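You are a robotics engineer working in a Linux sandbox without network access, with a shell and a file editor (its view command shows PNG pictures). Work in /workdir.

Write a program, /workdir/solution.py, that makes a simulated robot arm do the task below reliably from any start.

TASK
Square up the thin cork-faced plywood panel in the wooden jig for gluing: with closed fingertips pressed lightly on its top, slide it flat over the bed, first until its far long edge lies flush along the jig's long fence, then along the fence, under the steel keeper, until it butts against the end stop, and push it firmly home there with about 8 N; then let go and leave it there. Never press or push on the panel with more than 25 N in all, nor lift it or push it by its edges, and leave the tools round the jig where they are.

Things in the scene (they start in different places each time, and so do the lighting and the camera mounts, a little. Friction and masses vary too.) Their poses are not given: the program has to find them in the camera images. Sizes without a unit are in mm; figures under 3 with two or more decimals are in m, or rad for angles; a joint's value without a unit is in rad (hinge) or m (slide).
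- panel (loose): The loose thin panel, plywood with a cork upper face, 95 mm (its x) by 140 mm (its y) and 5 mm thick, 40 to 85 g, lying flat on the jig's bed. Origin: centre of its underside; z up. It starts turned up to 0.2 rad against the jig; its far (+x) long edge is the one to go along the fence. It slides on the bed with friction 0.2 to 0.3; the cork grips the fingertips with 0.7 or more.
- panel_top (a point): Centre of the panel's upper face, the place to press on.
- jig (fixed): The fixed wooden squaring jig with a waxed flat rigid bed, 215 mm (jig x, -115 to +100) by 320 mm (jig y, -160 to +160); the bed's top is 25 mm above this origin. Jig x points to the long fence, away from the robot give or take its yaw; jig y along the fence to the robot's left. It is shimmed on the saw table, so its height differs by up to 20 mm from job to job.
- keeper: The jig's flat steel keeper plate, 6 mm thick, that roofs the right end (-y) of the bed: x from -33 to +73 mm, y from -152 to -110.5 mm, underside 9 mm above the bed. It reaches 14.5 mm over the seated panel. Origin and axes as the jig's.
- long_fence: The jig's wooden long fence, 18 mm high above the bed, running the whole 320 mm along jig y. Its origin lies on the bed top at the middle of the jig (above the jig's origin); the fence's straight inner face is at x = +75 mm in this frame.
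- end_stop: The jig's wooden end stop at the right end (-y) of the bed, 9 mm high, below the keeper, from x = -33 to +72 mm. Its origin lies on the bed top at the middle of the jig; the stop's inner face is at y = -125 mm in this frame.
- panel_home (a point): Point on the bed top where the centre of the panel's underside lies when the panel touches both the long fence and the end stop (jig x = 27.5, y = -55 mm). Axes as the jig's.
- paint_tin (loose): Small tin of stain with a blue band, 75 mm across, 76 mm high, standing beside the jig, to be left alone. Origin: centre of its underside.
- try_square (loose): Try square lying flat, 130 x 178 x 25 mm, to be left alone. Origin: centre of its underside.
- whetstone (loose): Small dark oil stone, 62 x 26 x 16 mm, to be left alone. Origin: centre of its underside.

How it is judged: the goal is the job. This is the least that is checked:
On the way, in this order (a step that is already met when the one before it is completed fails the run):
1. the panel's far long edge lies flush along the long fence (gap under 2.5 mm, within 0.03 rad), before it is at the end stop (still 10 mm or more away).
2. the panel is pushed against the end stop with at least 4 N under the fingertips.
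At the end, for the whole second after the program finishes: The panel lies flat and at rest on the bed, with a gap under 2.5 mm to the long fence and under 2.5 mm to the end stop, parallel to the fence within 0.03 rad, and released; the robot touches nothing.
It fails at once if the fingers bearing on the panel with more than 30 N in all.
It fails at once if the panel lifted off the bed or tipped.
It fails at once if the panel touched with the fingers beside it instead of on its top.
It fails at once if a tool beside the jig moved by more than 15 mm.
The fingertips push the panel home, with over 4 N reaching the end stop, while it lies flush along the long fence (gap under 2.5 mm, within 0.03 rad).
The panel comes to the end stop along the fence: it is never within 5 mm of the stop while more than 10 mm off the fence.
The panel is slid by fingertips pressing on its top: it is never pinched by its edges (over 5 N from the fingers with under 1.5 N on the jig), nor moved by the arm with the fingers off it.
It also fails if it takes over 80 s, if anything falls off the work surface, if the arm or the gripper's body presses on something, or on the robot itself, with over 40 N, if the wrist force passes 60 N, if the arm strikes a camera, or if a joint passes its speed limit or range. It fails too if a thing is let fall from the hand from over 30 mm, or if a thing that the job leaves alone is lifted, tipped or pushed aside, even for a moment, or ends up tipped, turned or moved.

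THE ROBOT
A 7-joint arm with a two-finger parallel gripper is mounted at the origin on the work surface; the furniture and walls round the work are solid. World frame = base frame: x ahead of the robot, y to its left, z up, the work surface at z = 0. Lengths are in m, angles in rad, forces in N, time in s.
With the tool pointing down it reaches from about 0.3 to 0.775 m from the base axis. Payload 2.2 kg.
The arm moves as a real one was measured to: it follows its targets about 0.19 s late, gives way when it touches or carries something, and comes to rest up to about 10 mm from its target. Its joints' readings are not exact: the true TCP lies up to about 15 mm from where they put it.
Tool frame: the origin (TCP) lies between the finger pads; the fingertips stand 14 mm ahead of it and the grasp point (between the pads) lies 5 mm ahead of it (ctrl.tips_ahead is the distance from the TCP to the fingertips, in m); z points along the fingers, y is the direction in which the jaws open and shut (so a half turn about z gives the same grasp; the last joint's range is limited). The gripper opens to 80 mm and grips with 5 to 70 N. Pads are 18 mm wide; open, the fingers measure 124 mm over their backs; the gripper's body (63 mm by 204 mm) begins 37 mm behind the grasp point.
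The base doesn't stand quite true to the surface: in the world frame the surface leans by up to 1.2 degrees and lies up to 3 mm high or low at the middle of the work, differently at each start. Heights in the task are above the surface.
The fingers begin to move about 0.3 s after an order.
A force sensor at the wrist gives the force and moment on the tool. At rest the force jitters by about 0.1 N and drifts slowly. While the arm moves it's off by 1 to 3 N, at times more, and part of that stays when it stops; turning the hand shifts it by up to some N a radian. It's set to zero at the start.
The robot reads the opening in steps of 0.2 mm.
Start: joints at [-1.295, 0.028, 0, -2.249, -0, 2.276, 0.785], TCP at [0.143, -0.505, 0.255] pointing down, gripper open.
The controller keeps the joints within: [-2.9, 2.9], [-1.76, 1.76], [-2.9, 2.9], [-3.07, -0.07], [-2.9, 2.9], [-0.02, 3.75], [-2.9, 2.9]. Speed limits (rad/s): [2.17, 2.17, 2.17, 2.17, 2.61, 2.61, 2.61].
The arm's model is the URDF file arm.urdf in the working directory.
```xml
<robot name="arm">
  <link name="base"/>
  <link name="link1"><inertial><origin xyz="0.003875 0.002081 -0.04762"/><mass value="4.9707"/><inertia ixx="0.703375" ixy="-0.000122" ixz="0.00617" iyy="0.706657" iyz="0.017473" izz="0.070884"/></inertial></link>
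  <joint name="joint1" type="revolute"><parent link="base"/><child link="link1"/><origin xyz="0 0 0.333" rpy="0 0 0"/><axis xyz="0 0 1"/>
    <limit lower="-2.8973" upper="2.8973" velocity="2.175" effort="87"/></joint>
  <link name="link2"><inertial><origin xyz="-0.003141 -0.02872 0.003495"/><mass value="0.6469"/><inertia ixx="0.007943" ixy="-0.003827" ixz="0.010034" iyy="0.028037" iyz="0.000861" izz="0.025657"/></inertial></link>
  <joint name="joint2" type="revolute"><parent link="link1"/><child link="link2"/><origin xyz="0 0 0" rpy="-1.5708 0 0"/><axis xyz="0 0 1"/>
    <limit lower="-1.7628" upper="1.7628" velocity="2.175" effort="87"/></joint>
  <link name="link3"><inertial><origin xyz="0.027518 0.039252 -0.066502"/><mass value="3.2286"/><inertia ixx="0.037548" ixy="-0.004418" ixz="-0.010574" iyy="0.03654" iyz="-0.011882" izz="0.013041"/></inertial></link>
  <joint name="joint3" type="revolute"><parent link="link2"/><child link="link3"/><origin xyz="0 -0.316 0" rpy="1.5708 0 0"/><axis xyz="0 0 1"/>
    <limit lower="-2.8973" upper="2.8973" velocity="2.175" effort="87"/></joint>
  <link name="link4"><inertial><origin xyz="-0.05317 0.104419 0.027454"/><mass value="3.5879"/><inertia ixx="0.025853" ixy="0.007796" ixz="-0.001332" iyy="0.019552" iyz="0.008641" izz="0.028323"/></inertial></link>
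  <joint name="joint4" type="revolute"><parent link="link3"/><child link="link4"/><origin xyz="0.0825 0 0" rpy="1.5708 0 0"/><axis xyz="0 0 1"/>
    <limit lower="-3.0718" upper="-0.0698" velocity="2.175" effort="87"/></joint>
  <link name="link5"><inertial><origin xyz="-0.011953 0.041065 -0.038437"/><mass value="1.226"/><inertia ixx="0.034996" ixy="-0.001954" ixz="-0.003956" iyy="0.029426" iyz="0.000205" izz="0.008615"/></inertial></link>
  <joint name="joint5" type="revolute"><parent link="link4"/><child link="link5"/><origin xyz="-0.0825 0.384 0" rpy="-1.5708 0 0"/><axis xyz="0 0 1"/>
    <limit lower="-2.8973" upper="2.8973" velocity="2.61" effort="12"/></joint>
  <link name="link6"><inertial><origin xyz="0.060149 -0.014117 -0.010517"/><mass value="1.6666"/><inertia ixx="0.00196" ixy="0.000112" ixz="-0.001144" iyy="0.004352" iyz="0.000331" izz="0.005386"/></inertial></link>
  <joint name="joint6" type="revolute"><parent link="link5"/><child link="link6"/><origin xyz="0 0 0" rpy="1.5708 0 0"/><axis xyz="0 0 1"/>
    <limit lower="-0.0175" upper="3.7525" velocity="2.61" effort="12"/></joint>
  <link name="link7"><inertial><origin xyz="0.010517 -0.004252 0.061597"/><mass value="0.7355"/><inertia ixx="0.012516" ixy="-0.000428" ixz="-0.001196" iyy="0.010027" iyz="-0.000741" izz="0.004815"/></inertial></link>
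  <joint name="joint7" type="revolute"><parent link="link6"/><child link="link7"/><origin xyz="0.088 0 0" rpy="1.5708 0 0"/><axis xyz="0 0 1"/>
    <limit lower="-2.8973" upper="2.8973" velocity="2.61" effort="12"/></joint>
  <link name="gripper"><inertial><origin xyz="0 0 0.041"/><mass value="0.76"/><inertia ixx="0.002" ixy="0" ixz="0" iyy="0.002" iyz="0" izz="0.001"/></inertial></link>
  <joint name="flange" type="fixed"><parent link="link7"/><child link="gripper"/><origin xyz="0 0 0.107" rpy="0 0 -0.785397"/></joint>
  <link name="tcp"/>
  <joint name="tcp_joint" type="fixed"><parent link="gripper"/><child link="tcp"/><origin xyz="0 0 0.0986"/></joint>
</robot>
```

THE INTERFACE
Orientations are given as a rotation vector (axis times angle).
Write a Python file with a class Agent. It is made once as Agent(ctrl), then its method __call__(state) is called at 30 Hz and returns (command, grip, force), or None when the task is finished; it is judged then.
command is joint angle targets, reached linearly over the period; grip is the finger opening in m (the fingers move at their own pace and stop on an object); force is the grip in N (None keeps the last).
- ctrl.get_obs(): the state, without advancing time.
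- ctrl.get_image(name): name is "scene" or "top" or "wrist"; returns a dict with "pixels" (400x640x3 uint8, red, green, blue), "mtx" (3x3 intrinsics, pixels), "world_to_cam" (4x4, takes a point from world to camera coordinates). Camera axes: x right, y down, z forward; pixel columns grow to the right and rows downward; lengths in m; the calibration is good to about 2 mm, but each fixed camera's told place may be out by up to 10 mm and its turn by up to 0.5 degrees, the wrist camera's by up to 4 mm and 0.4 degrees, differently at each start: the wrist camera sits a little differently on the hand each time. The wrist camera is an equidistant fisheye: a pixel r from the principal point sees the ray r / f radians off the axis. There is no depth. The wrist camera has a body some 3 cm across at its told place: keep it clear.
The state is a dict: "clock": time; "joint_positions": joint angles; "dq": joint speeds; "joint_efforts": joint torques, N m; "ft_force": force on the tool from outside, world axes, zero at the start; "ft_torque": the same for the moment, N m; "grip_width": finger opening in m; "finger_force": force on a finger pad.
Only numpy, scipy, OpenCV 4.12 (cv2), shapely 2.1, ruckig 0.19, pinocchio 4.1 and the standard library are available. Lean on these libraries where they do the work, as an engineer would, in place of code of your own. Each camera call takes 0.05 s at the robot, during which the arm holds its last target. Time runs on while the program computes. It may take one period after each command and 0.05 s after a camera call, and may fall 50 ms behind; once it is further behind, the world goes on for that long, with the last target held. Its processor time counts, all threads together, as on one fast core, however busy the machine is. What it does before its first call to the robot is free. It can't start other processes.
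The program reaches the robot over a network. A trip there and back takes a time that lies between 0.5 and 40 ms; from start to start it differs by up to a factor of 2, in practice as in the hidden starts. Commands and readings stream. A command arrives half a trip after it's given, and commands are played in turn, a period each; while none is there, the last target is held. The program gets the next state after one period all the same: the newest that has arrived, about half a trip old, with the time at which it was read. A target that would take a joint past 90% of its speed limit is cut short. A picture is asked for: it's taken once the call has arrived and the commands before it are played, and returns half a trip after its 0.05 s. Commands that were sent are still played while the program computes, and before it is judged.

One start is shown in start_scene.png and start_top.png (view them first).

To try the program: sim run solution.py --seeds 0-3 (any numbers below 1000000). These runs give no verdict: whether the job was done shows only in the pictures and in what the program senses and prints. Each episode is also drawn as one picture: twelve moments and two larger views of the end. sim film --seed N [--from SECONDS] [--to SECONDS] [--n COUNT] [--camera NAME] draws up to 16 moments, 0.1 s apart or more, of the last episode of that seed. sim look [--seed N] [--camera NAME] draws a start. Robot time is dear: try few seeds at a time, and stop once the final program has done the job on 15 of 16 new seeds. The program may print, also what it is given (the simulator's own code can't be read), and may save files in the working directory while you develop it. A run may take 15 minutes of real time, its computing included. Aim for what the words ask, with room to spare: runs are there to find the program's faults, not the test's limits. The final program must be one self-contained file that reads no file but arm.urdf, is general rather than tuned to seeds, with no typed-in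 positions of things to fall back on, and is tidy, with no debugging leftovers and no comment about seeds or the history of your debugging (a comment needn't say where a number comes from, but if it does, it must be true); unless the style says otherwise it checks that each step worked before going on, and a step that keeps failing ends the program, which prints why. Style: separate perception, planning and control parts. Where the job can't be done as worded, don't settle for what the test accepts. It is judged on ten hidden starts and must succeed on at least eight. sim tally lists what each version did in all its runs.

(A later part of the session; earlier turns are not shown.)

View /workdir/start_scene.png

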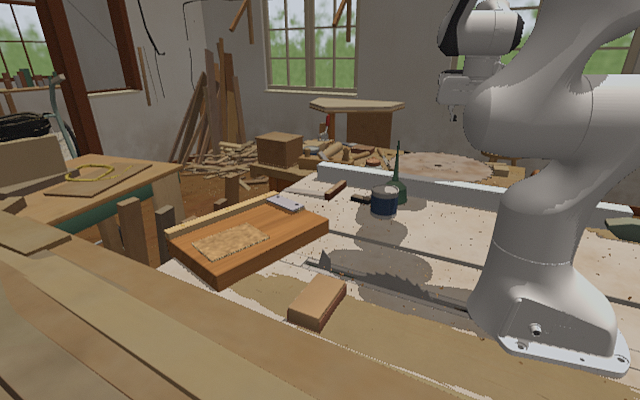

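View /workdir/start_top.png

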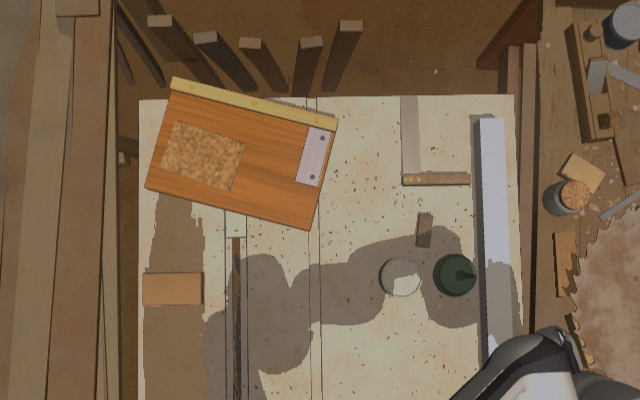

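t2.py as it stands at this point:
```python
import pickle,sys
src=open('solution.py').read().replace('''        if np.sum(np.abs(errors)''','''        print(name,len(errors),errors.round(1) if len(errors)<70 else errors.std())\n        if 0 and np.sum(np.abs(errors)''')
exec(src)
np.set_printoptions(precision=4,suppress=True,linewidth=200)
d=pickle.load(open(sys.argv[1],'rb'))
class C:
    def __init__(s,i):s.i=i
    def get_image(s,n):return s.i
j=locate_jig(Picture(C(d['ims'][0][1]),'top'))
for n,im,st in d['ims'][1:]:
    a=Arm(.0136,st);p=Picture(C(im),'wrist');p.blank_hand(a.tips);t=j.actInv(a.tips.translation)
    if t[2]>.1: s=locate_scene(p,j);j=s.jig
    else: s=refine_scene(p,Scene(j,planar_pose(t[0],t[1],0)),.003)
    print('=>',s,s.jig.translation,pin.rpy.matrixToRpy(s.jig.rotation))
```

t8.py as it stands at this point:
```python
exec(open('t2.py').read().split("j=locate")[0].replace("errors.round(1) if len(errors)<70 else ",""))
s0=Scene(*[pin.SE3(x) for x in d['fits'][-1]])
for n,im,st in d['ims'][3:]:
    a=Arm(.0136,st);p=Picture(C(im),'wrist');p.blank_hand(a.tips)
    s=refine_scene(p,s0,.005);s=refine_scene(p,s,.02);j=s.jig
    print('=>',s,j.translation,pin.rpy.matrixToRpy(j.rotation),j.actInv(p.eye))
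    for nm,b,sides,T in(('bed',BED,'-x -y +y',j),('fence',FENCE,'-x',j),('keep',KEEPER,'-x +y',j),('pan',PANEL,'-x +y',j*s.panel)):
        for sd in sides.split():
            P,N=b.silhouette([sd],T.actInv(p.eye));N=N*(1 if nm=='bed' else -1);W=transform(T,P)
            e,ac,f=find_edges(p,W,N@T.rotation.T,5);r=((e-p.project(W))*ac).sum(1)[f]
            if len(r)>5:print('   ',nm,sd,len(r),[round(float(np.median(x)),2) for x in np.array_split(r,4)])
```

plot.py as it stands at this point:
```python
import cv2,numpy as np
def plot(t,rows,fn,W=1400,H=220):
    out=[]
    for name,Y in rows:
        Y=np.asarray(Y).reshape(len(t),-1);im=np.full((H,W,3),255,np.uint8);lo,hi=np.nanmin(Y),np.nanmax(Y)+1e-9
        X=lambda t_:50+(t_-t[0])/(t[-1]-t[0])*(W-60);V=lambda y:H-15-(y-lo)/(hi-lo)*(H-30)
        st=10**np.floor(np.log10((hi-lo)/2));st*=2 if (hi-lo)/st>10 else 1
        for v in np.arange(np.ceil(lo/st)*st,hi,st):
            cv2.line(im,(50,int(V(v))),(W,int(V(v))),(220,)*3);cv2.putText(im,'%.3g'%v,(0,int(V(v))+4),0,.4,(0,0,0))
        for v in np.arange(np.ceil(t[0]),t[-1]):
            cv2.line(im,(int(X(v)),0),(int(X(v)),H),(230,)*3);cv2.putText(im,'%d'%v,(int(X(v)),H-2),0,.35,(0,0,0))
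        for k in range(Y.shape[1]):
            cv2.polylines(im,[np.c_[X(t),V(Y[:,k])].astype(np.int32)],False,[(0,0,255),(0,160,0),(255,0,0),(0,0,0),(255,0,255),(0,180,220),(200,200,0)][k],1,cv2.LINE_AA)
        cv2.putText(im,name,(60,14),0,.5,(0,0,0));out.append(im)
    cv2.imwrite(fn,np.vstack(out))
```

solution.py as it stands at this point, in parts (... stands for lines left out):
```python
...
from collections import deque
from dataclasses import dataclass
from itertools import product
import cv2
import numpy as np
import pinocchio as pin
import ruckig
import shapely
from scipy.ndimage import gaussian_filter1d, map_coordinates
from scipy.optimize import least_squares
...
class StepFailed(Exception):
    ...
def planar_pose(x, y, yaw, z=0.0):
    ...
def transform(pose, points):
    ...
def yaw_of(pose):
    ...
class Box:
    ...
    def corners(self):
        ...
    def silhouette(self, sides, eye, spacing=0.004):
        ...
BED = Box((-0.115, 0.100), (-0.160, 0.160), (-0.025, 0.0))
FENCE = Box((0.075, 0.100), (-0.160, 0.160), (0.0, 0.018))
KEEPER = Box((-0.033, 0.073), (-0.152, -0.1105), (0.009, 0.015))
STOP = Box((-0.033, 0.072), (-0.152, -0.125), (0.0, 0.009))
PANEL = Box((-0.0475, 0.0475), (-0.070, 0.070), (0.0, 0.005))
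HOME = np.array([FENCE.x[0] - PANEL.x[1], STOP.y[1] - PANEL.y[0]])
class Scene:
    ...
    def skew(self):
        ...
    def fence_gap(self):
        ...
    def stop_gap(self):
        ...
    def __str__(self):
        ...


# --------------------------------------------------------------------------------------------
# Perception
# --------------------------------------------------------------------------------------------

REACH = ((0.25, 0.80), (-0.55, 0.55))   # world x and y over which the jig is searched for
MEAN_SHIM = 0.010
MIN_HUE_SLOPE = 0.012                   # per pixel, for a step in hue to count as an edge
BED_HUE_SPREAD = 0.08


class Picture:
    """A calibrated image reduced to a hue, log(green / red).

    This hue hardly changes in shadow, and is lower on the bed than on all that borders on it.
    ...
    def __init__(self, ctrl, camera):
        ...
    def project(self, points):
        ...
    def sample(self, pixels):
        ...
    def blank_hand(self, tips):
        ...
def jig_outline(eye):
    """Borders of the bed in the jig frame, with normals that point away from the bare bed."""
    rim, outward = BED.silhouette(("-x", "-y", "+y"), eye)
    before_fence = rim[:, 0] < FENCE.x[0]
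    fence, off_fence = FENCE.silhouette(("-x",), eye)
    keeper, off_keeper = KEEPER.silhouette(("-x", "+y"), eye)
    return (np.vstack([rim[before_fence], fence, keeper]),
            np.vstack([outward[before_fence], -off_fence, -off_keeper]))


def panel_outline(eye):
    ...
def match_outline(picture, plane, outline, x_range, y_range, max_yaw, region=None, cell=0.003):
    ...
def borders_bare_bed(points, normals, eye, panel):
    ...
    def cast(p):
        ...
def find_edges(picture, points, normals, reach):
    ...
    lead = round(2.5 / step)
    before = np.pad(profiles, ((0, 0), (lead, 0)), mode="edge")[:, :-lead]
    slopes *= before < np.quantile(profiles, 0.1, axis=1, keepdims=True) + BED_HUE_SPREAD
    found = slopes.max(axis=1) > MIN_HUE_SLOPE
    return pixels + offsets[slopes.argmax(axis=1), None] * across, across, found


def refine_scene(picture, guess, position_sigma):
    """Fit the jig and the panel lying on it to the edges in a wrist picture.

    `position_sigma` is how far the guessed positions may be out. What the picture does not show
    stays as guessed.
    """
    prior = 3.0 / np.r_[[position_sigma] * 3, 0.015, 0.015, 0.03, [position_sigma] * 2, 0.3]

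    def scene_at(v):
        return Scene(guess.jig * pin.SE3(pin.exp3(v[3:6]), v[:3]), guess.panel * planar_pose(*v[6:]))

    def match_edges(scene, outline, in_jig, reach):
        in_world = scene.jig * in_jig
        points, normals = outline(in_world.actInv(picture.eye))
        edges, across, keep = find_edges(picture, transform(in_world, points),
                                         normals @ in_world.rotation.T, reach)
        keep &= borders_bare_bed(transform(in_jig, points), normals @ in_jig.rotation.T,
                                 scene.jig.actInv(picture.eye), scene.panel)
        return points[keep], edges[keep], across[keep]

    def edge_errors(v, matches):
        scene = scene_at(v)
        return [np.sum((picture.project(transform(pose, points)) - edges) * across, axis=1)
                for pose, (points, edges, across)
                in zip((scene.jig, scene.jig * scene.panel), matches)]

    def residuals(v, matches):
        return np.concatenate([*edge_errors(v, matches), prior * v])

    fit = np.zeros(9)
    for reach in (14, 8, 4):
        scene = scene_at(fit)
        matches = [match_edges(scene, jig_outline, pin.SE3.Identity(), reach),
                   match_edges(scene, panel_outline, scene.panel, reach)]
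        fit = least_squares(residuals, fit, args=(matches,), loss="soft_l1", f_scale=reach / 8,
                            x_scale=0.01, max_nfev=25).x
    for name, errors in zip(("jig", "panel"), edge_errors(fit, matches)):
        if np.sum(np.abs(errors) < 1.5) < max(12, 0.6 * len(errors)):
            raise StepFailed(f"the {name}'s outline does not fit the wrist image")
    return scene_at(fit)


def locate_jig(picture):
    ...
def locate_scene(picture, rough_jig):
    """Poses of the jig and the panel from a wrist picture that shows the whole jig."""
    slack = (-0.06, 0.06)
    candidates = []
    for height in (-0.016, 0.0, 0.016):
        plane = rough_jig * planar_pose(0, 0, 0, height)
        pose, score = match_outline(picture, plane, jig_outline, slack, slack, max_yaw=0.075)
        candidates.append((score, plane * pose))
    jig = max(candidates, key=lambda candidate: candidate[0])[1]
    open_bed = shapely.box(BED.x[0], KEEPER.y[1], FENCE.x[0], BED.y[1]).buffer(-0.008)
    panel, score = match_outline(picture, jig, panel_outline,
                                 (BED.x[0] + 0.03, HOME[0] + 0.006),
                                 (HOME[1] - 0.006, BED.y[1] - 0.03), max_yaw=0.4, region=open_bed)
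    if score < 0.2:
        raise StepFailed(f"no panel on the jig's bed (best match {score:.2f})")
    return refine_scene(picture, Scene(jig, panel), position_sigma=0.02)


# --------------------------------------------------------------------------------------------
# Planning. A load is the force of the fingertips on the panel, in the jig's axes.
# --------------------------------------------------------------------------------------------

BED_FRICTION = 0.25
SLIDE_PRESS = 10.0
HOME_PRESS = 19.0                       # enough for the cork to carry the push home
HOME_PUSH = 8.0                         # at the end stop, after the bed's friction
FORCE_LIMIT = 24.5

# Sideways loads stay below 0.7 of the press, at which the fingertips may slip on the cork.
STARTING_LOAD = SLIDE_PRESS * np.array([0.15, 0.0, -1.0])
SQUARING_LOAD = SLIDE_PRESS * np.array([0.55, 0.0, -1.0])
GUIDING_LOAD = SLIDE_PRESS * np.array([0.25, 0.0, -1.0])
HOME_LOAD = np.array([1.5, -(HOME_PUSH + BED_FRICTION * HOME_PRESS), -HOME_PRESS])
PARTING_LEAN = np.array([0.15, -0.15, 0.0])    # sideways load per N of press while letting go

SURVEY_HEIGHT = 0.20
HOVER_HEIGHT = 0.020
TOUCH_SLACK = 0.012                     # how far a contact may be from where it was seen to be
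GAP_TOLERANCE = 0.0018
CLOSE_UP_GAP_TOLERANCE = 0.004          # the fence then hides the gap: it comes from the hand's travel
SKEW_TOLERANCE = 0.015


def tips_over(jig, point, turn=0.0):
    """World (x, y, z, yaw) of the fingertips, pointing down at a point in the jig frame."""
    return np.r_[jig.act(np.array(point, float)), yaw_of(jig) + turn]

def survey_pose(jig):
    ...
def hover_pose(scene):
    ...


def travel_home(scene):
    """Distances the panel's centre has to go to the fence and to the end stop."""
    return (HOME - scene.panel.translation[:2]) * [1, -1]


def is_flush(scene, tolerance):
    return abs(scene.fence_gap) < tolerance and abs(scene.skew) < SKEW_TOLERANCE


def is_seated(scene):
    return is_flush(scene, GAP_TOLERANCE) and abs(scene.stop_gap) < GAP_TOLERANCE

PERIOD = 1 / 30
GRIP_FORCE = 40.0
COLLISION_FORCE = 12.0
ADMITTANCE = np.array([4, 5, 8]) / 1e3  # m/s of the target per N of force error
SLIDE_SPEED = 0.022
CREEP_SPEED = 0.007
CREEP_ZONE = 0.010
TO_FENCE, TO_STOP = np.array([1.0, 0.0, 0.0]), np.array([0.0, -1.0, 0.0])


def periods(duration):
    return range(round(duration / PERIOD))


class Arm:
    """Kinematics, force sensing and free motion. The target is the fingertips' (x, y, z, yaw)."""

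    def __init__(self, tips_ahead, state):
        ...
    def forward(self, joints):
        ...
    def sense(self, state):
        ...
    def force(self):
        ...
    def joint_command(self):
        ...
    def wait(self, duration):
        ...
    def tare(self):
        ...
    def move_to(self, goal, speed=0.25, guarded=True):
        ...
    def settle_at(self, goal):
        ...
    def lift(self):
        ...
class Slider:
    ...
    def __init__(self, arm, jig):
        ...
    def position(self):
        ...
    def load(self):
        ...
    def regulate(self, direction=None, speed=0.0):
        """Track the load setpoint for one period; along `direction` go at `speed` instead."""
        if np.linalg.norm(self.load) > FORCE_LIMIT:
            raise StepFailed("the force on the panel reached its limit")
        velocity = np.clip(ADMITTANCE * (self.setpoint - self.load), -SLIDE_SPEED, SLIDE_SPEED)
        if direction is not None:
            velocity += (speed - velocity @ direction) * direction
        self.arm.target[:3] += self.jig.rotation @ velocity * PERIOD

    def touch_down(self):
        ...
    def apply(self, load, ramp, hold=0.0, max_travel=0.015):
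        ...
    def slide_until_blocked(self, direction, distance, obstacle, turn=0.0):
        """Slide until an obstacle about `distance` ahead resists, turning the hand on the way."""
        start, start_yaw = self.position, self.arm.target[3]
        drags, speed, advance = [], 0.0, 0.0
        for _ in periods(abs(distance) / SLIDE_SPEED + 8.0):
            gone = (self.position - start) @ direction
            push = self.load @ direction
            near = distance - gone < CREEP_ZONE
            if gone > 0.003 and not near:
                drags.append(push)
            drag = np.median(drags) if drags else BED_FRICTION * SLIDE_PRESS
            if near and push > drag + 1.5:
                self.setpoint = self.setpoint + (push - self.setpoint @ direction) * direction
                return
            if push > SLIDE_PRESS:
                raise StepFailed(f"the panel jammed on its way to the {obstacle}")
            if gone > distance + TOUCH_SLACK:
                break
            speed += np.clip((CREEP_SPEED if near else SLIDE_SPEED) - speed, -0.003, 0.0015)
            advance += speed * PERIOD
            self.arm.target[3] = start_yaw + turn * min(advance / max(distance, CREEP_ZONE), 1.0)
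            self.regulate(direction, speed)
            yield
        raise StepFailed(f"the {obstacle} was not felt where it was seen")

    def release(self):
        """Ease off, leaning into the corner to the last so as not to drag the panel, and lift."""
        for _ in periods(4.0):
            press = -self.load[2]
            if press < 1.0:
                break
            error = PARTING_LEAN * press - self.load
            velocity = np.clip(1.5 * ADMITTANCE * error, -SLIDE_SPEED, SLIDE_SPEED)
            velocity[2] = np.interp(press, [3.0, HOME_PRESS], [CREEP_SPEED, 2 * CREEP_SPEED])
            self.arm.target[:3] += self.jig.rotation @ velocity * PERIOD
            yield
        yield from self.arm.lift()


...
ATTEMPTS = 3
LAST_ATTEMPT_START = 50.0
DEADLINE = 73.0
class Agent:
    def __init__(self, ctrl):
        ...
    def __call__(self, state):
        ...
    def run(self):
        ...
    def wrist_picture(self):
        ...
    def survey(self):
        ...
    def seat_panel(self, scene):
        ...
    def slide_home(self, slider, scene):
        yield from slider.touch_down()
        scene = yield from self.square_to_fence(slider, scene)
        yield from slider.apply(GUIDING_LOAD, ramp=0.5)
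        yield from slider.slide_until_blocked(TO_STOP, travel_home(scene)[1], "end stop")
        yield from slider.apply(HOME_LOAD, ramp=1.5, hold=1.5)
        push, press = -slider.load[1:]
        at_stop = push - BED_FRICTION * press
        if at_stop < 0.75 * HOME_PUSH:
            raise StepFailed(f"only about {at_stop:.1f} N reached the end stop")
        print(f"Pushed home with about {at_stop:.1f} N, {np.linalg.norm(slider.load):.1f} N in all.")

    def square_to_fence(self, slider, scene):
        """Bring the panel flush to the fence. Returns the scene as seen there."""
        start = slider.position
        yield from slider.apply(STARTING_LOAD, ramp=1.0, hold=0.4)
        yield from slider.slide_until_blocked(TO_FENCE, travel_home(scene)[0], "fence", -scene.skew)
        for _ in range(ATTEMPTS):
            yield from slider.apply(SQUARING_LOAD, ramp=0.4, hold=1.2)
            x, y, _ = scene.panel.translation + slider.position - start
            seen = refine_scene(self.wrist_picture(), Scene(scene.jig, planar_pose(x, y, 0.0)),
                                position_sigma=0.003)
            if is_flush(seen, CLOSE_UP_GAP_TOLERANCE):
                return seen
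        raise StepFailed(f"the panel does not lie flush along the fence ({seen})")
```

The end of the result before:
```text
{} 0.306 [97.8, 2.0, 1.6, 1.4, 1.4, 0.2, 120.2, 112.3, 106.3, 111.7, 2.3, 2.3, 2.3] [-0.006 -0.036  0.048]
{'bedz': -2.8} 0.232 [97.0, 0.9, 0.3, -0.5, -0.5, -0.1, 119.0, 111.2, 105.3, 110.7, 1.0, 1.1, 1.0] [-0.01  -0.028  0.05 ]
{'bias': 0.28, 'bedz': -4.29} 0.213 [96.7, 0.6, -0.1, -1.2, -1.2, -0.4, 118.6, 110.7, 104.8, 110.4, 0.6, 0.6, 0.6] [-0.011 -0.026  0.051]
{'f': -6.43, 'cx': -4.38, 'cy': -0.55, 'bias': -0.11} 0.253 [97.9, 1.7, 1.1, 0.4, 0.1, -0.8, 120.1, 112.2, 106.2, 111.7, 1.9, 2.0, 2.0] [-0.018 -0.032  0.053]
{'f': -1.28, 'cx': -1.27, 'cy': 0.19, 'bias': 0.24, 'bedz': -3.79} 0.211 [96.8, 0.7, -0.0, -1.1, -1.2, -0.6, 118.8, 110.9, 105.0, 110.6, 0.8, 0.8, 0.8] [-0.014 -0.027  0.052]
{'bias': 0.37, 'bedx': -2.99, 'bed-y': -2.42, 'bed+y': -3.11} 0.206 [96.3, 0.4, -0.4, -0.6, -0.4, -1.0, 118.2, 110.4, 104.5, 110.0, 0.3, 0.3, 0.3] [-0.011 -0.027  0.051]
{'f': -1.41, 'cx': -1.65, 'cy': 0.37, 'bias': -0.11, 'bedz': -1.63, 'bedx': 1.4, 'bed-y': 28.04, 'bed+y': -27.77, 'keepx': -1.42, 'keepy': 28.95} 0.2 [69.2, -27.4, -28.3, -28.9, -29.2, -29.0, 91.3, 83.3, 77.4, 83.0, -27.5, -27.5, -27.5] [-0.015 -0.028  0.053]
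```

```bash
cd /workdir; python - <<'E'
s=open('solution.py').read()
def R(a,b):
    global s
    assert s.count(a)==1,a
    s=s.replace(a,b)
R('''    before_fence =''','''    rim -= RIM_INSET * outward
    before_fence =''')
R('''MEAN_SHIM = 0.010
''','''MEAN_SHIM = 0.010
RIM_INSET = 0.0025                      # the bed's rim shows this far inside its nominal outline
''')
R("SKEW_TOLERANCE = 0.015","SKEW_TOLERANCE = 0.018")
open('solution.py','w').write(s)
E
python t2.py data/r141225.pkl | grep '=>';python t2.py data/r139896.pkl | grep '=>'; python t8.py data/r133146.pkl | grep '=>'; cat solution.py hook.txt > dev.py; sim run dev.py --seeds 3-4 | tee out.txt;  sim run dev.py --seeds 6-7 | tee -a out.txt
cat > stats.py <<'E'
import pickle,sys,numpy as np
for f in sys.argv[1:]:
    L=pickle.load(open(f,'rb'))['L'];F=L[:,4:7];n=np.linalg.norm(F,axis=1);hi=np.where(n>14)[0];c=np.where((F[:,2]<-2)&(L[:,3]<.02))[0];e=c[-1]
    free=np.where((np.arange(len(L))>e)&(L[:,3]>L[e,3]+.001))[0][0]
    print(f,'peak %.1f'%n.max(),'touch z %.1f end xyz'%(1e3*L[c[0],3]),(1e3*L[hi[-1],1:4]).round(1),'creep',(1e3*(L[hi[-1],1:3]-L[hi[0],1:3])).round(1),'release',(1e3*(L[free-2,1:3]-L[hi[-1],1:3])).round(1),'resid',F[free:free+8].mean(0).round(1))
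E
python stats.py $(grep -o 'data/r.*pkl' out.txt)
```

```text
=> fence gap 67.2 mm, stop gap 110.3 mm, skew -0.179 rad [ 0.5685 -0.0614  0.0397] [-0.0051 -0.0215 -0.2561]
=> fence gap 0.5 mm, stop gap 100.7 mm, skew -0.010 rad [ 0.5684 -0.0526  0.0378] [-0.0194 -0.021  -0.2396]
=> fence gap -0.6 mm, stop gap 0.0 mm, skew 0.000 rad [ 0.5683 -0.0619  0.0394] [-0.0025 -0.0226 -0.2569]
=> fence gap -0.5 mm, stop gap 0.1 mm, skew 0.001 rad [ 0.5683 -0.062   0.0394] [-0.0018 -0.0228 -0.2573]
=> fence gap 1.7 mm, stop gap 0.4 mm, skew -0.002 rad [ 0.5669 -0.0616  0.0391] [-0.0102 -0.0237 -0.2486]
=> fence gap -0.5 mm, stop gap 0.1 mm, skew 0.000 rad [ 0.5683 -0.062   0.0395] [-0.0017 -0.0233 -0.2575]
=> fence gap 53.4 mm, stop gap 118.4 mm, skew 0.019 rad [ 0.5731 -0.0933  0.0526] [-0.0242 -0.0072 -0.1064]
=> fence gap 0.8 mm, stop gap 118.5 mm, skew -0.004 rad [ 0.5738 -0.0909  0.0534] [-0.0189 -0.0077 -0.1006]
=> fence gap -1.1 mm, stop gap 110.6 mm, skew -0.000 rad [ 0.5725 -0.0945  0.0521] [-0.0243 -0.0071 -0.1071]
=> fence gap 0.5 mm, stop gap 110.0 mm, skew -0.005 rad [ 0.5729 -0.0868  0.0501] [-0.0233 -0.0064 -0.0988]
=> fence gap -1.0 mm, stop gap 104.8 mm, skew -0.002 rad [ 0.5725 -0.0945  0.052 ] [-0.0238 -0.0074 -0.1073]
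=> fence gap 0.7 mm, stop gap 103.3 mm, skew -0.007 rad [ 0.5733 -0.0857  0.0509] [-0.036  -0.0058 -0.0937]
=> fence gap 0.4 mm, stop gap 2.9 mm, skew -0.010 rad [ 0.5324 -0.031   0.0353] [-0.0033 -0.0371  0.0545] [ 0.108  -0.0685  0.0944]
=> fence gap -0.6 mm, stop gap 0.4 mm, skew -0.003 rad [ 0.5328 -0.0309  0.0374] [-0.0114 -0.0281  0.0513] [ 0.0625 -0.0138  0.2873]
=> fence gap -0.7 mm, stop gap -0.2 mm, skew 0.001 rad [ 0.5323 -0.0316  0.0366] [-0.0135 -0.0254  0.0513] [ 0.0563 -0.0528  0.2879]
=> fence gap -0.8 mm, stop gap -0.7 mm, skew -0.000 rad [ 0.5316 -0.0278  0.0356] [-0.0108 -0.0236  0.0556] [ 0.0589 -0.0553  0.1899]
=> fence gap -0.7 mm, stop gap -0.5 mm, skew -0.000 rad [ 0.5312 -0.0266  0.0352] [-0.0084 -0.0238  0.0567] [ 0.0588 -0.056   0.1512]
=> fence gap -0.7 mm, stop gap -0.9 mm, skew -0.001 rad [ 0.5334 -0.0232  0.0369] [-0.0092 -0.0229  0.055 ] [ 0.0502 -0.0678  0.2155]
seed 3: ran (36.28 s, 0.56 s of it while the program computed)
  peaks (forces smoothed over 0.04 s; joint_speed as a share of its limit): {'wrist_N': 23.09, 'joint_speed': 0.31}
  printed:
      fit fence gap 58.5 mm, stop gap 108.0 mm, skew 0.094 rad [ 0.5315 -0.0296  0.0472] [-0.005 -0.041 -0.229]
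      fit fence gap 0.8 mm, stop gap 107.0 mm, skew 0.007 rad [ 0.5315 -0.0286  0.0492] [-0.003 -0.041 -0.221]
    Pushed home with about 7.9 N, 23.0 N in all.
      fit fence gap -0.4 mm, stop gap 0.1 mm, skew -0.000 rad [ 0.5316 -0.0297  0.0474] [-0.004 -0.043 -0.229]
    Panel seated: fence gap -0.4 mm, stop gap 0.1 mm, skew -0.000 rad.
    data/r146410.pkl
seed 4: ran (35.08 s, 0.53 s of it while the program computed)
  peaks (forces smoothed over 0.04 s; joint_speed as a share of its limit): {'wrist_N': 23.46, 'joint_speed': 0.31}
  printed:
      fit fence gap 64.8 mm, stop gap 124.1 mm, skew 0.151 rad [ 0.5497 -0.0117  0.0348] [-0.025 -0.005  0.06 ]
      fit fence gap 1.2 mm, stop gap 114.3 mm, skew 0.003 rad [ 0.55   -0.0078  0.0351] [-0.022 -0.005  0.071]
    Pushed home with about 8.0 N, 22.9 N in all.
      fit fence gap 0.3 mm, stop gap 0.2 mm, skew 0.001 rad [ 0.5499 -0.0122  0.0345] [-0.022 -0.005  0.06 ]
    Panel seated: fence gap 0.3 mm, stop gap 0.2 mm, skew 0.001 rad.
    data/r139822.pkl
seed 3 drawn, picture: /workdir/pics/film_8_3.png
seed 4 drawn, picture: /workdir/pics/film_8_4.png
2 run
seed 6: ran (57.73 s, 0.62 s of it while the program computed)
  peaks (forces smoothed over 0.04 s; joint_speed as a share of its limit): {'wrist_N': 23.56, 'joint_speed': 0.3}
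  printed:
      fit fence gap 50.3 mm, stop gap 115.0 mm, skew 0.073 rad [ 0.5385 -0.0753  0.0462] [-0.02   0.003  0.271]
      fit fence gap 5.0 mm, stop gap 111.0 mm, skew 0.039 rad [ 0.5404 -0.0717  0.0479] [-0.012  0.001  0.276]
      fit fence gap 4.8 mm, stop gap 111.0 mm, skew 0.038 rad [ 0.5404 -0.0716  0.0478] [-0.012  0.001  0.277]
      fit fence gap 4.7 mm, stop gap 110.9 mm, skew 0.036 rad [ 0.5403 -0.0714  0.0477] [-0.013  0.     0.277]
    Attempt 1 failed: the panel does not lie flush along the fence (fence gap 4.7 mm, stop gap 110.9 mm, skew 0.036 rad).
      fit fence gap 3.6 mm, stop gap 110.5 mm, skew 0.030 rad [ 0.5385 -0.0757  0.046 ] [-0.02   0.006  0.271]
      fit fence gap 2.5 mm, stop gap 110.6 mm, skew 0.027 rad [ 0.5405 -0.0715  0.0474] [-0.012  0.003  0.276]
      fit fence gap 0.7 mm, stop gap 110.1 mm, skew 0.011 rad [ 0.5406 -0.0716  0.0475] [-0.012  0.002  0.277]
    Pushed home with about 8.5 N, 23.2 N in all.
      fit fence gap -0.4 mm, stop gap 0.5 mm, skew 0.002 rad [ 0.5388 -0.0763  0.0463] [-0.014  0.005  0.269]
    Panel seated: fence gap -0.4 mm, stop gap 0.5 mm, skew 0.002 rad.
    data/r170734.pkl
seed 7: ran (75.93 s, 0.66 s of it while the program computed)
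  peaks (forces smoothed over 0.04 s; joint_speed as a share of its limit): {'wrist_N': 26.24, 'joint_speed': 0.31}
  printed:
      fit fence gap 45.4 mm, stop gap 90.9 mm, skew 0.119 rad [ 0.571  -0.032   0.0444] [-0.004 -0.024 -0.111]
      fit fence gap 5.0 mm, stop gap 83.4 mm, skew 0.036 rad [ 0.5703 -0.0261  0.043 ] [-0.007 -0.023 -0.101]
      fit fence gap 4.4 mm, stop gap 83.2 mm, skew 0.032 rad [ 0.5703 -0.0262  0.0431] [-0.006 -0.023 -0.102]
      fit fence gap 4.5 mm, stop gap 83.3 mm, skew 0.033 rad [ 0.5703 -0.0262  0.043 ] [-0.006 -0.023 -0.102]
    Attempt 1 failed: the panel does not lie flush along the fence (fence gap 4.5 mm, stop gap 83.3 mm, skew 0.033 rad).
      fit fence gap 1.1 mm, stop gap 82.7 mm, skew 0.012 rad [ 0.5709 -0.0325  0.0441] [-0.005 -0.025 -0.111]
      fit fence gap 1.2 mm, stop gap 83.0 mm, skew -0.015 rad [ 0.5704 -0.0263  0.043 ] [-0.008 -0.023 -0.101]
    Attempt 2 failed: the force on the panel reached its limit.
      fit fence gap -0.4 mm, stop gap -0.0 mm, skew 0.002 rad [ 0.5708 -0.0327  0.0444] [-0.005 -0.028 -0.111]
      fit fence gap -0.4 mm, stop gap 0.4 mm, skew 0.001 rad [ 0.5703 -0.0325  0.0443] [-0.007 -0.029 -0.102]
    Pushed home with about 8.0 N, 22.7 N in all.
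      fit fence gap -0.5 mm, stop gap -0.0 mm, skew 0.000 rad [ 0.5708 -0.0327  0.0444] [-0.005 -0.029 -0.111]
    Panel seated: fence gap -0.5 mm, stop gap -0.0 mm, skew 0.000 rad.
    data/r166807.pkl
seed 6 drawn, picture: /workdir/pics/film_10_6.png
seed 7 drawn, picture: /workdir/pics/film_10_7.png
2 run
data/r146410.pkl peak 23.0 touch z 2.0 end xyz [ 26.3 -58.2  -0.8] creep [-0.2  0.1] release [-0.5  0.4] resid [-0.  -0.3  0.3]
data/r139822.pkl peak 23.8 touch z 6.5 end xyz [ 25.7 -58.    3.4] creep [-0.2 -0.1] release [-1.2  0.3] resid [ 0.4 -0.   0.2]
data/r170734.pkl peak 23.4 touch z 0.8 end xyz [ 26.5 -56.3  -1.8] creep [ 1.00e-01 -1.11e+02] release [0.2 0.2] resid [-0.  -0.3 -0. ]
data/r166807.pkl peak 26.0 touch z 2.4 end xyz [ 26.8 -55.6  -0.2] creep [  0.2 -82.9] release [ 0.  -0.5] resid [ 0.2  0.2 -0.1]
```

```bash
cd /workdir; cat > show2.py <<'E'
import pickle,sys,cv2,numpy as np;from plot import plot
L=pickle.load(open(sys.argv[1],'rb'))['L'];L=L[(L[:,0]>float(sys.argv[2]))&(L[:,0]<float(sys.argv[3]))]
plot(L[:,0],[('pos',1e3*L[:,1:4]),('load',L[:,4:10]),('norm',np.linalg.norm(L[:,4:7],axis=1)),('cmd-pos',1e3*(L[:,10:13]-L[:,1:4])),('rpy',L[:,13:16]),('Mz',L[:,18])],sys.argv[4])
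E
python show2.py data/r166807.pkl 31 50 p.png; python show2.py data/r170734.pkl 9 24 m.png
```

View /workdir/p.png

View /workdir/m.png

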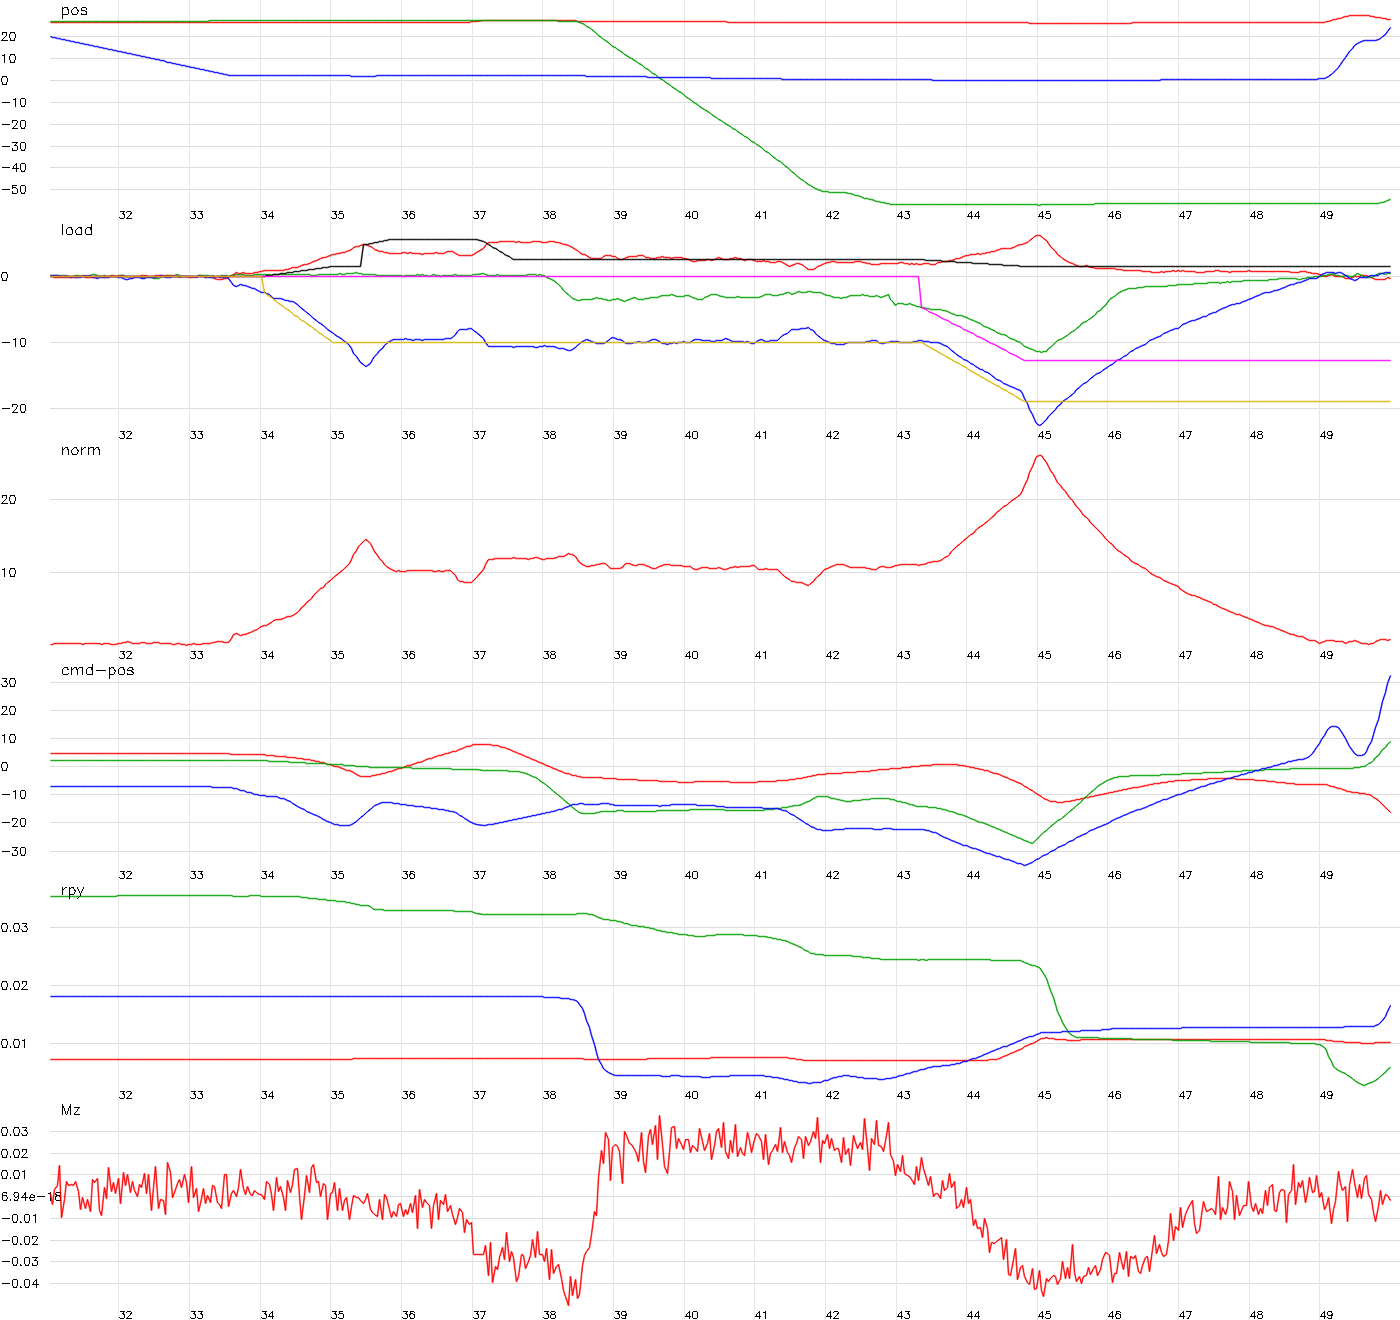

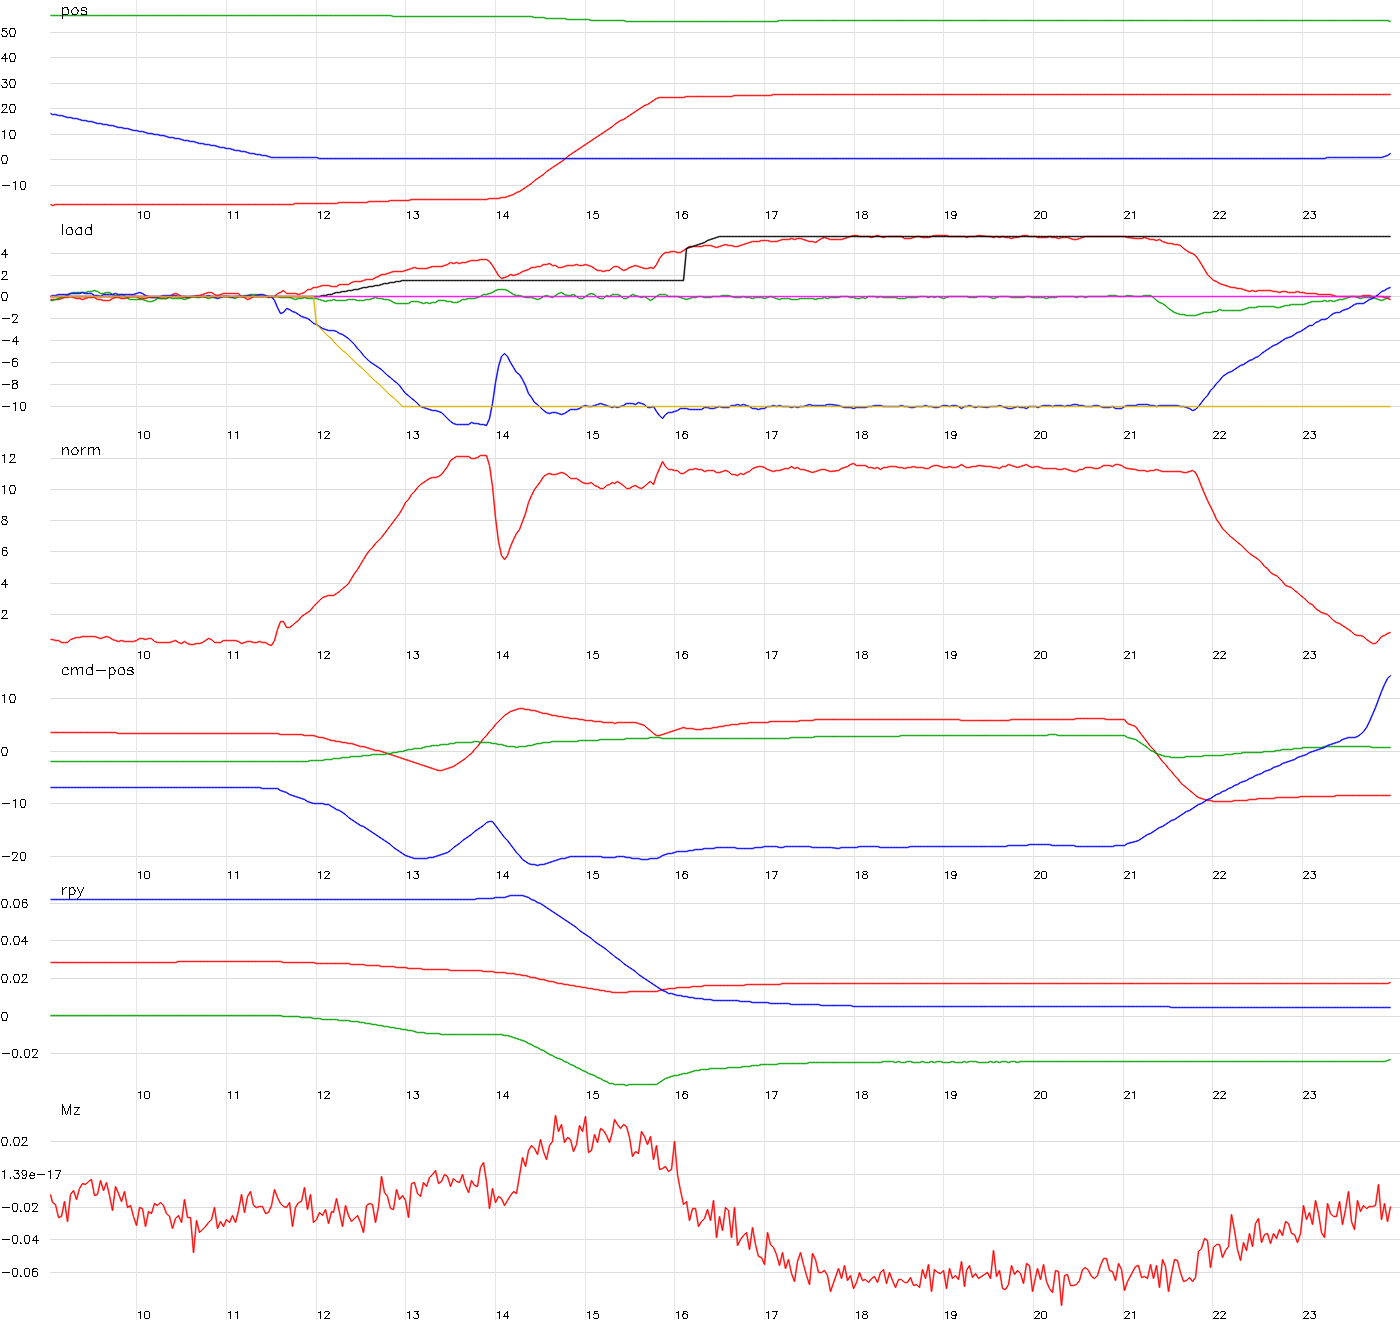

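```bash
cd /workdir; python - <<'E'
s=open('solution.py').read()
def R(a,b):
    global s
    assert s.count(a)==1,a
    s=s.replace(a,b)
R("def refine_scene(picture, guess, position_sigma):","def refine_scene(picture, guess, position_sigma, tilt_sigma):")
R("""`position_sigma` is how far the guessed positions may be out. What the picture does not show
    stays as guessed.""","""The sigmas say how far the guess may be out. What the picture does not show stays as guessed.""")
R("0.015, 0.015, 0.03, [pos","[tilt_sigma] * 2, 0.03, [pos")
R("position_sigma=0.02)","position_sigma=0.02, tilt_sigma=0.015)")
R("position_sigma=0.003)","position_sigma=0.003, tilt_sigma=0.002)")
R("HOME_PRESS = 19.0 ","HOME_PRESS = 18.5 ")
R("FORCE_LIMIT = 24.5","FORCE_LIMIT = 24.2")
R("BED_FRICTION = 0.25\n","BED_FRICTION = 0.25\nCORK_GRIP = 0.68                        # sideways load per N of press that the cork surely carries\n")
R("# Sideways loads stay below 0.7 of the press, at which the fingertips may slip on the cork.\n","")
R("[0.15, 0.0, -1.0]","[BED_FRICTION, 0.0, -1.0]")
R("[0.55, 0.0, -1.0]","[0.45, 0.0, -1.0]")
R("HOME_LOAD = np.array([1.5, -(HOME_PUSH + BED_FRICTION * HOME_PRESS), -HOME_PRESS])",
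"CLAMPING_LOAD = np.array([2.5, -SLIDE_PRESS / 2, -HOME_PRESS])\nHOME_LOAD = np.array([2.5, -(HOME_PUSH + BED_FRICTION * HOME_PRESS), -HOME_PRESS])")
R("CREEP_ZONE = 0.010\n","""CREEP_ZONE = 0.010
# At a standstill the joints stick, and quick corrections across the fence make the press jump.
STANDSTILL_RATES = np.array([0.003, 0.010, SLIDE_SPEED])
SLIDING_RATES = np.array([0.008, 0.010, SLIDE_SPEED])
""")
R("""        velocity = np.clip(ADMITTANCE * (self.setpoint - self.load), -SLIDE_SPEED, SLIDE_SPEED)
""","""        across, _, press = self.load
        spare_grip = np.sqrt(max((CORK_GRIP * press) ** 2 - across ** 2, 0.0))
        wanted = self.setpoint.copy()
        wanted[1] = np.clip(wanted[1], -spare_grip, spare_grip)
        rates = STANDSTILL_RATES if direction is None else SLIDING_RATES
        velocity = np.clip(ADMITTANCE * (wanted - self.load), -rates, rates)
""")
R("-0.003, 0.0015)","-0.003, 0.0005)")
R('''    def release(self):''','''    def nudge(self, direction, distance):
        """Slide a short way, keeping up the load across that direction."""
        start = self.position
        for _ in periods(5.0):
            if (self.position - start) @ direction > distance:
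                return
            self.regulate(direction, 1.5 * CREEP_SPEED)
            yield
        raise StepFailed("the panel would not slide along the fence")

    def release(self):''')
R("np.clip(1.5 * ADMITTANCE * error, -SLIDE_SPEED, SLIDE_SPEED)","np.clip(1.5 * ADMITTANCE * error, -2 * STANDSTILL_RATES, 2 * STANDSTILL_RATES)")
R("""        yield from slider.apply(HOME_LOAD, ramp=1.5, hold=1.5)""","""        yield from slider.apply(CLAMPING_LOAD, ramp=1.5, hold=0.5)
        yield from slider.apply(HOME_LOAD, ramp=2.0, hold=1.5)""")
R("""        for _ in range(ATTEMPTS):
            yield from slider.apply(SQUARING_LOAD, ramp=0.4, hold=1.2)
""","""        yield from slider.apply(SQUARING_LOAD, ramp=0.3, hold=0.7)
        for nudges in range(MAX_NUDGES + 1):
""")
R("""                return seen
""","""                return seen
            if nudges < MAX_NUDGES:
                yield from slider.nudge(squaring_direction(seen), NUDGE)
""")
R('''def is_flush(''','''def squaring_direction(scene):
    """The way along the fence that swings the panel flush about the corner that touches it."""
    return np.array([0.0, 1.0 if scene.skew > 0 else -1.0, 0.0])


def is_flush(''')
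R("GAP_TOLERANCE = 0.0018\n","NUDGE = 0.004\nMAX_NUDGES = 3\nGAP_TOLERANCE = 0.0018\n")
R("SKEW_TOLERANCE = 0.018","SKEW_TOLERANCE = 0.014")
open('solution.py','w').write(s)
E
sed -i 's/def refine_scene(p,g,position_sigma):/def refine_scene(p,g,**k):/; s/_rs(p,g,position_sigma)/_rs(p,g,**k)/' hook.txt; sed -i 's/,\.003)/,.003,.002)/' t2.py t3.py; for f in data/r*; do echo $f; python t2.py $f | grep '=>'; done
```

```text
data/r133146.pkl
=> fence gap 47.8 mm, stop gap 96.6 mm, skew -0.089 rad [ 0.533  -0.0306  0.0373] [-0.0111 -0.0229  0.0512]
=> fence gap 0.0 mm, stop gap 90.2 mm, skew 0.000 rad [ 0.5317 -0.0232  0.0357] [-0.0115 -0.0228  0.0601]
=> fence gap 0.4 mm, stop gap 1.1 mm, skew 0.000 rad [ 0.5322 -0.0306  0.0367] [-0.0113 -0.0229  0.0578]
=> fence gap -0.5 mm, stop gap 0.3 mm, skew -0.003 rad [ 0.5329 -0.0308  0.0372] [-0.0121 -0.0254  0.0514]
=> fence gap -0.7 mm, stop gap -0.2 mm, skew 0.001 rad [ 0.5323 -0.0316  0.0366] [-0.0135 -0.0252  0.0512]
=> fence gap 50.9 mm, stop gap 15.6 mm, skew 0.000 rad [ 0.5313 -0.0279  0.0355] [-0.0103 -0.0251  0.0539]
=> fence gap 51.4 mm, stop gap 15.8 mm, skew 0.000 rad [ 0.5309 -0.0265  0.0352] [-0.0097 -0.025   0.0551]
=> fence gap -0.7 mm, stop gap -1.2 mm, skew -0.003 rad [ 0.5334 -0.0229  0.0372] [-0.0117 -0.0251  0.0563]
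data/r139822.pkl
=> fence gap 64.8 mm, stop gap 124.1 mm, skew 0.151 rad [ 0.5497 -0.0117  0.0348] [-0.0246 -0.0053  0.0603]
=> fence gap 0.7 mm, stop gap 114.1 mm, skew 0.001 rad [ 0.5501 -0.0076  0.0354] [-0.0246 -0.005   0.0718]
=> fence gap 0.3 mm, stop gap 0.2 mm, skew 0.001 rad [ 0.5499 -0.0122  0.0345] [-0.0223 -0.0052  0.0598]
data/r139896.pkl
=> fence gap 53.4 mm, stop gap 118.4 mm, skew 0.019 rad [ 0.5731 -0.0933  0.0526] [-0.0242 -0.0072 -0.1064]
=> fence gap 0.9 mm, stop gap 118.4 mm, skew -0.006 rad [ 0.5739 -0.0903  0.0537] [-0.0242 -0.0071 -0.0987]
=> fence gap -1.1 mm, stop gap 110.6 mm, skew -0.000 rad [ 0.5725 -0.0945  0.0521] [-0.0243 -0.0071 -0.1071]
=> fence gap 0.6 mm, stop gap 109.9 mm, skew -0.005 rad [ 0.573  -0.0867  0.0501] [-0.0244 -0.0069 -0.0983]
=> fence gap -1.0 mm, stop gap 104.8 mm, skew -0.002 rad [ 0.5725 -0.0945  0.052 ] [-0.0238 -0.0074 -0.1073]
=> fence gap 0.6 mm, stop gap 104.7 mm, skew 0.005 rad [ 0.573  -0.0877  0.0506] [-0.0243 -0.0071 -0.0984]
data/r141225.pkl
=> fence gap 67.2 mm, stop gap 110.3 mm, skew -0.179 rad [ 0.5685 -0.0614  0.0397] [-0.0051 -0.0215 -0.2561]
=> fence gap 0.2 mm, stop gap 102.4 mm, skew -0.004 rad [ 0.5676 -0.0548  0.0374] [-0.0057 -0.0214 -0.2455]
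=> fence gap -0.6 mm, stop gap 0.0 mm, skew 0.000 rad [ 0.5683 -0.0619  0.0394] [-0.0025 -0.0226 -0.2569]
=> fence gap -0.5 mm, stop gap 0.1 mm, skew 0.001 rad [ 0.5683 -0.062   0.0394] [-0.0018 -0.0228 -0.2573]
=> fence gap 1.6 mm, stop gap 1.5 mm, skew 0.001 rad [ 0.5663 -0.0615  0.0378] [-0.002  -0.0228 -0.2516]
=> fence gap -0.5 mm, stop gap 0.1 mm, skew 0.000 rad [ 0.5683 -0.062   0.0395] [-0.0017 -0.0233 -0.2575]
data/r146410.pkl
=> fence gap 58.5 mm, stop gap 108.0 mm, skew 0.094 rad [ 0.5315 -0.0296  0.0472] [-0.0045 -0.0408 -0.2294]
=> fence gap 1.5 mm, stop gap 106.9 mm, skew 0.009 rad [ 0.5316 -0.0284  0.0494] [-0.0049 -0.0407 -0.2198]
=> fence gap -0.4 mm, stop gap 0.1 mm, skew -0.000 rad [ 0.5316 -0.0297  0.0474] [-0.0043 -0.043  -0.2295]
data/r166807.pkl
=> fence gap 45.4 mm, stop gap 90.9 mm, skew 0.119 rad [ 0.571  -0.032   0.0444] [-0.0045 -0.0239 -0.1109]
=> fence gap 4.9 mm, stop gap 83.5 mm, skew 0.031 rad [ 0.5703 -0.0264  0.043 ] [-0.0048 -0.0238 -0.1023]
=> fence gap 2.9 mm, stop gap 82.8 mm, skew 0.010 rad [ 0.5703 -0.0264  0.0429] [-0.0048 -0.0238 -0.1021]
=> fence gap 4.7 mm, stop gap 83.5 mm, skew 0.034 rad [ 0.5703 -0.0264  0.043 ] [-0.0047 -0.0238 -0.1023]
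=> fence gap 1.1 mm, stop gap 82.7 mm, skew 0.012 rad [ 0.5709 -0.0325  0.0441] [-0.0045 -0.025  -0.1109]
=> fence gap 1.4 mm, stop gap 83.0 mm, skew -0.006 rad [ 0.5704 -0.0268  0.0429] [-0.0048 -0.0249 -0.1022]
=> fence gap -0.4 mm, stop gap -0.0 mm, skew 0.002 rad [ 0.5708 -0.0327  0.0444] [-0.0049 -0.0283 -0.1113]
=> fence gap 0.5 mm, stop gap 0.7 mm, skew 0.002 rad [ 0.5701 -0.0325  0.0441] [-0.0052 -0.0283 -0.103 ]
=> fence gap -0.5 mm, stop gap -0.0 mm, skew 0.000 rad [ 0.5708 -0.0327  0.0444] [-0.0045 -0.0289 -0.1112]
data/r170734.pkl
=> fence gap 50.3 mm, stop gap 115.0 mm, skew 0.073 rad [ 0.5385 -0.0753  0.0462] [-0.0199  0.0029  0.2708]
=> fence gap 4.4 mm, stop gap 111.1 mm, skew 0.037 rad [ 0.5416 -0.073   0.0504] [-0.0198  0.003   0.2783]
=> fence gap 4.3 mm, stop gap 111.1 mm, skew 0.037 rad [ 0.5416 -0.073   0.0504] [-0.0198  0.0031  0.279 ]
=> fence gap 4.2 mm, stop gap 111.0 mm, skew 0.035 rad [ 0.5416 -0.0729  0.0503] [-0.0198  0.0031  0.279 ]
=> fence gap 3.6 mm, stop gap 110.5 mm, skew 0.030 rad [ 0.5385 -0.0757  0.046 ] [-0.0197  0.0056  0.2715]
=> fence gap 2.0 mm, stop gap 110.7 mm, skew 0.024 rad [ 0.542  -0.0733  0.0503] [-0.0197  0.0057  0.2794]
=> fence gap 0.5 mm, stop gap 110.4 mm, skew 0.012 rad [ 0.5421 -0.0732  0.0503] [-0.0197  0.0057  0.2793]
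=> fence gap -0.4 mm, stop gap 0.5 mm, skew 0.002 rad [ 0.5388 -0.0763  0.0463] [-0.0143  0.0049  0.2687]
```

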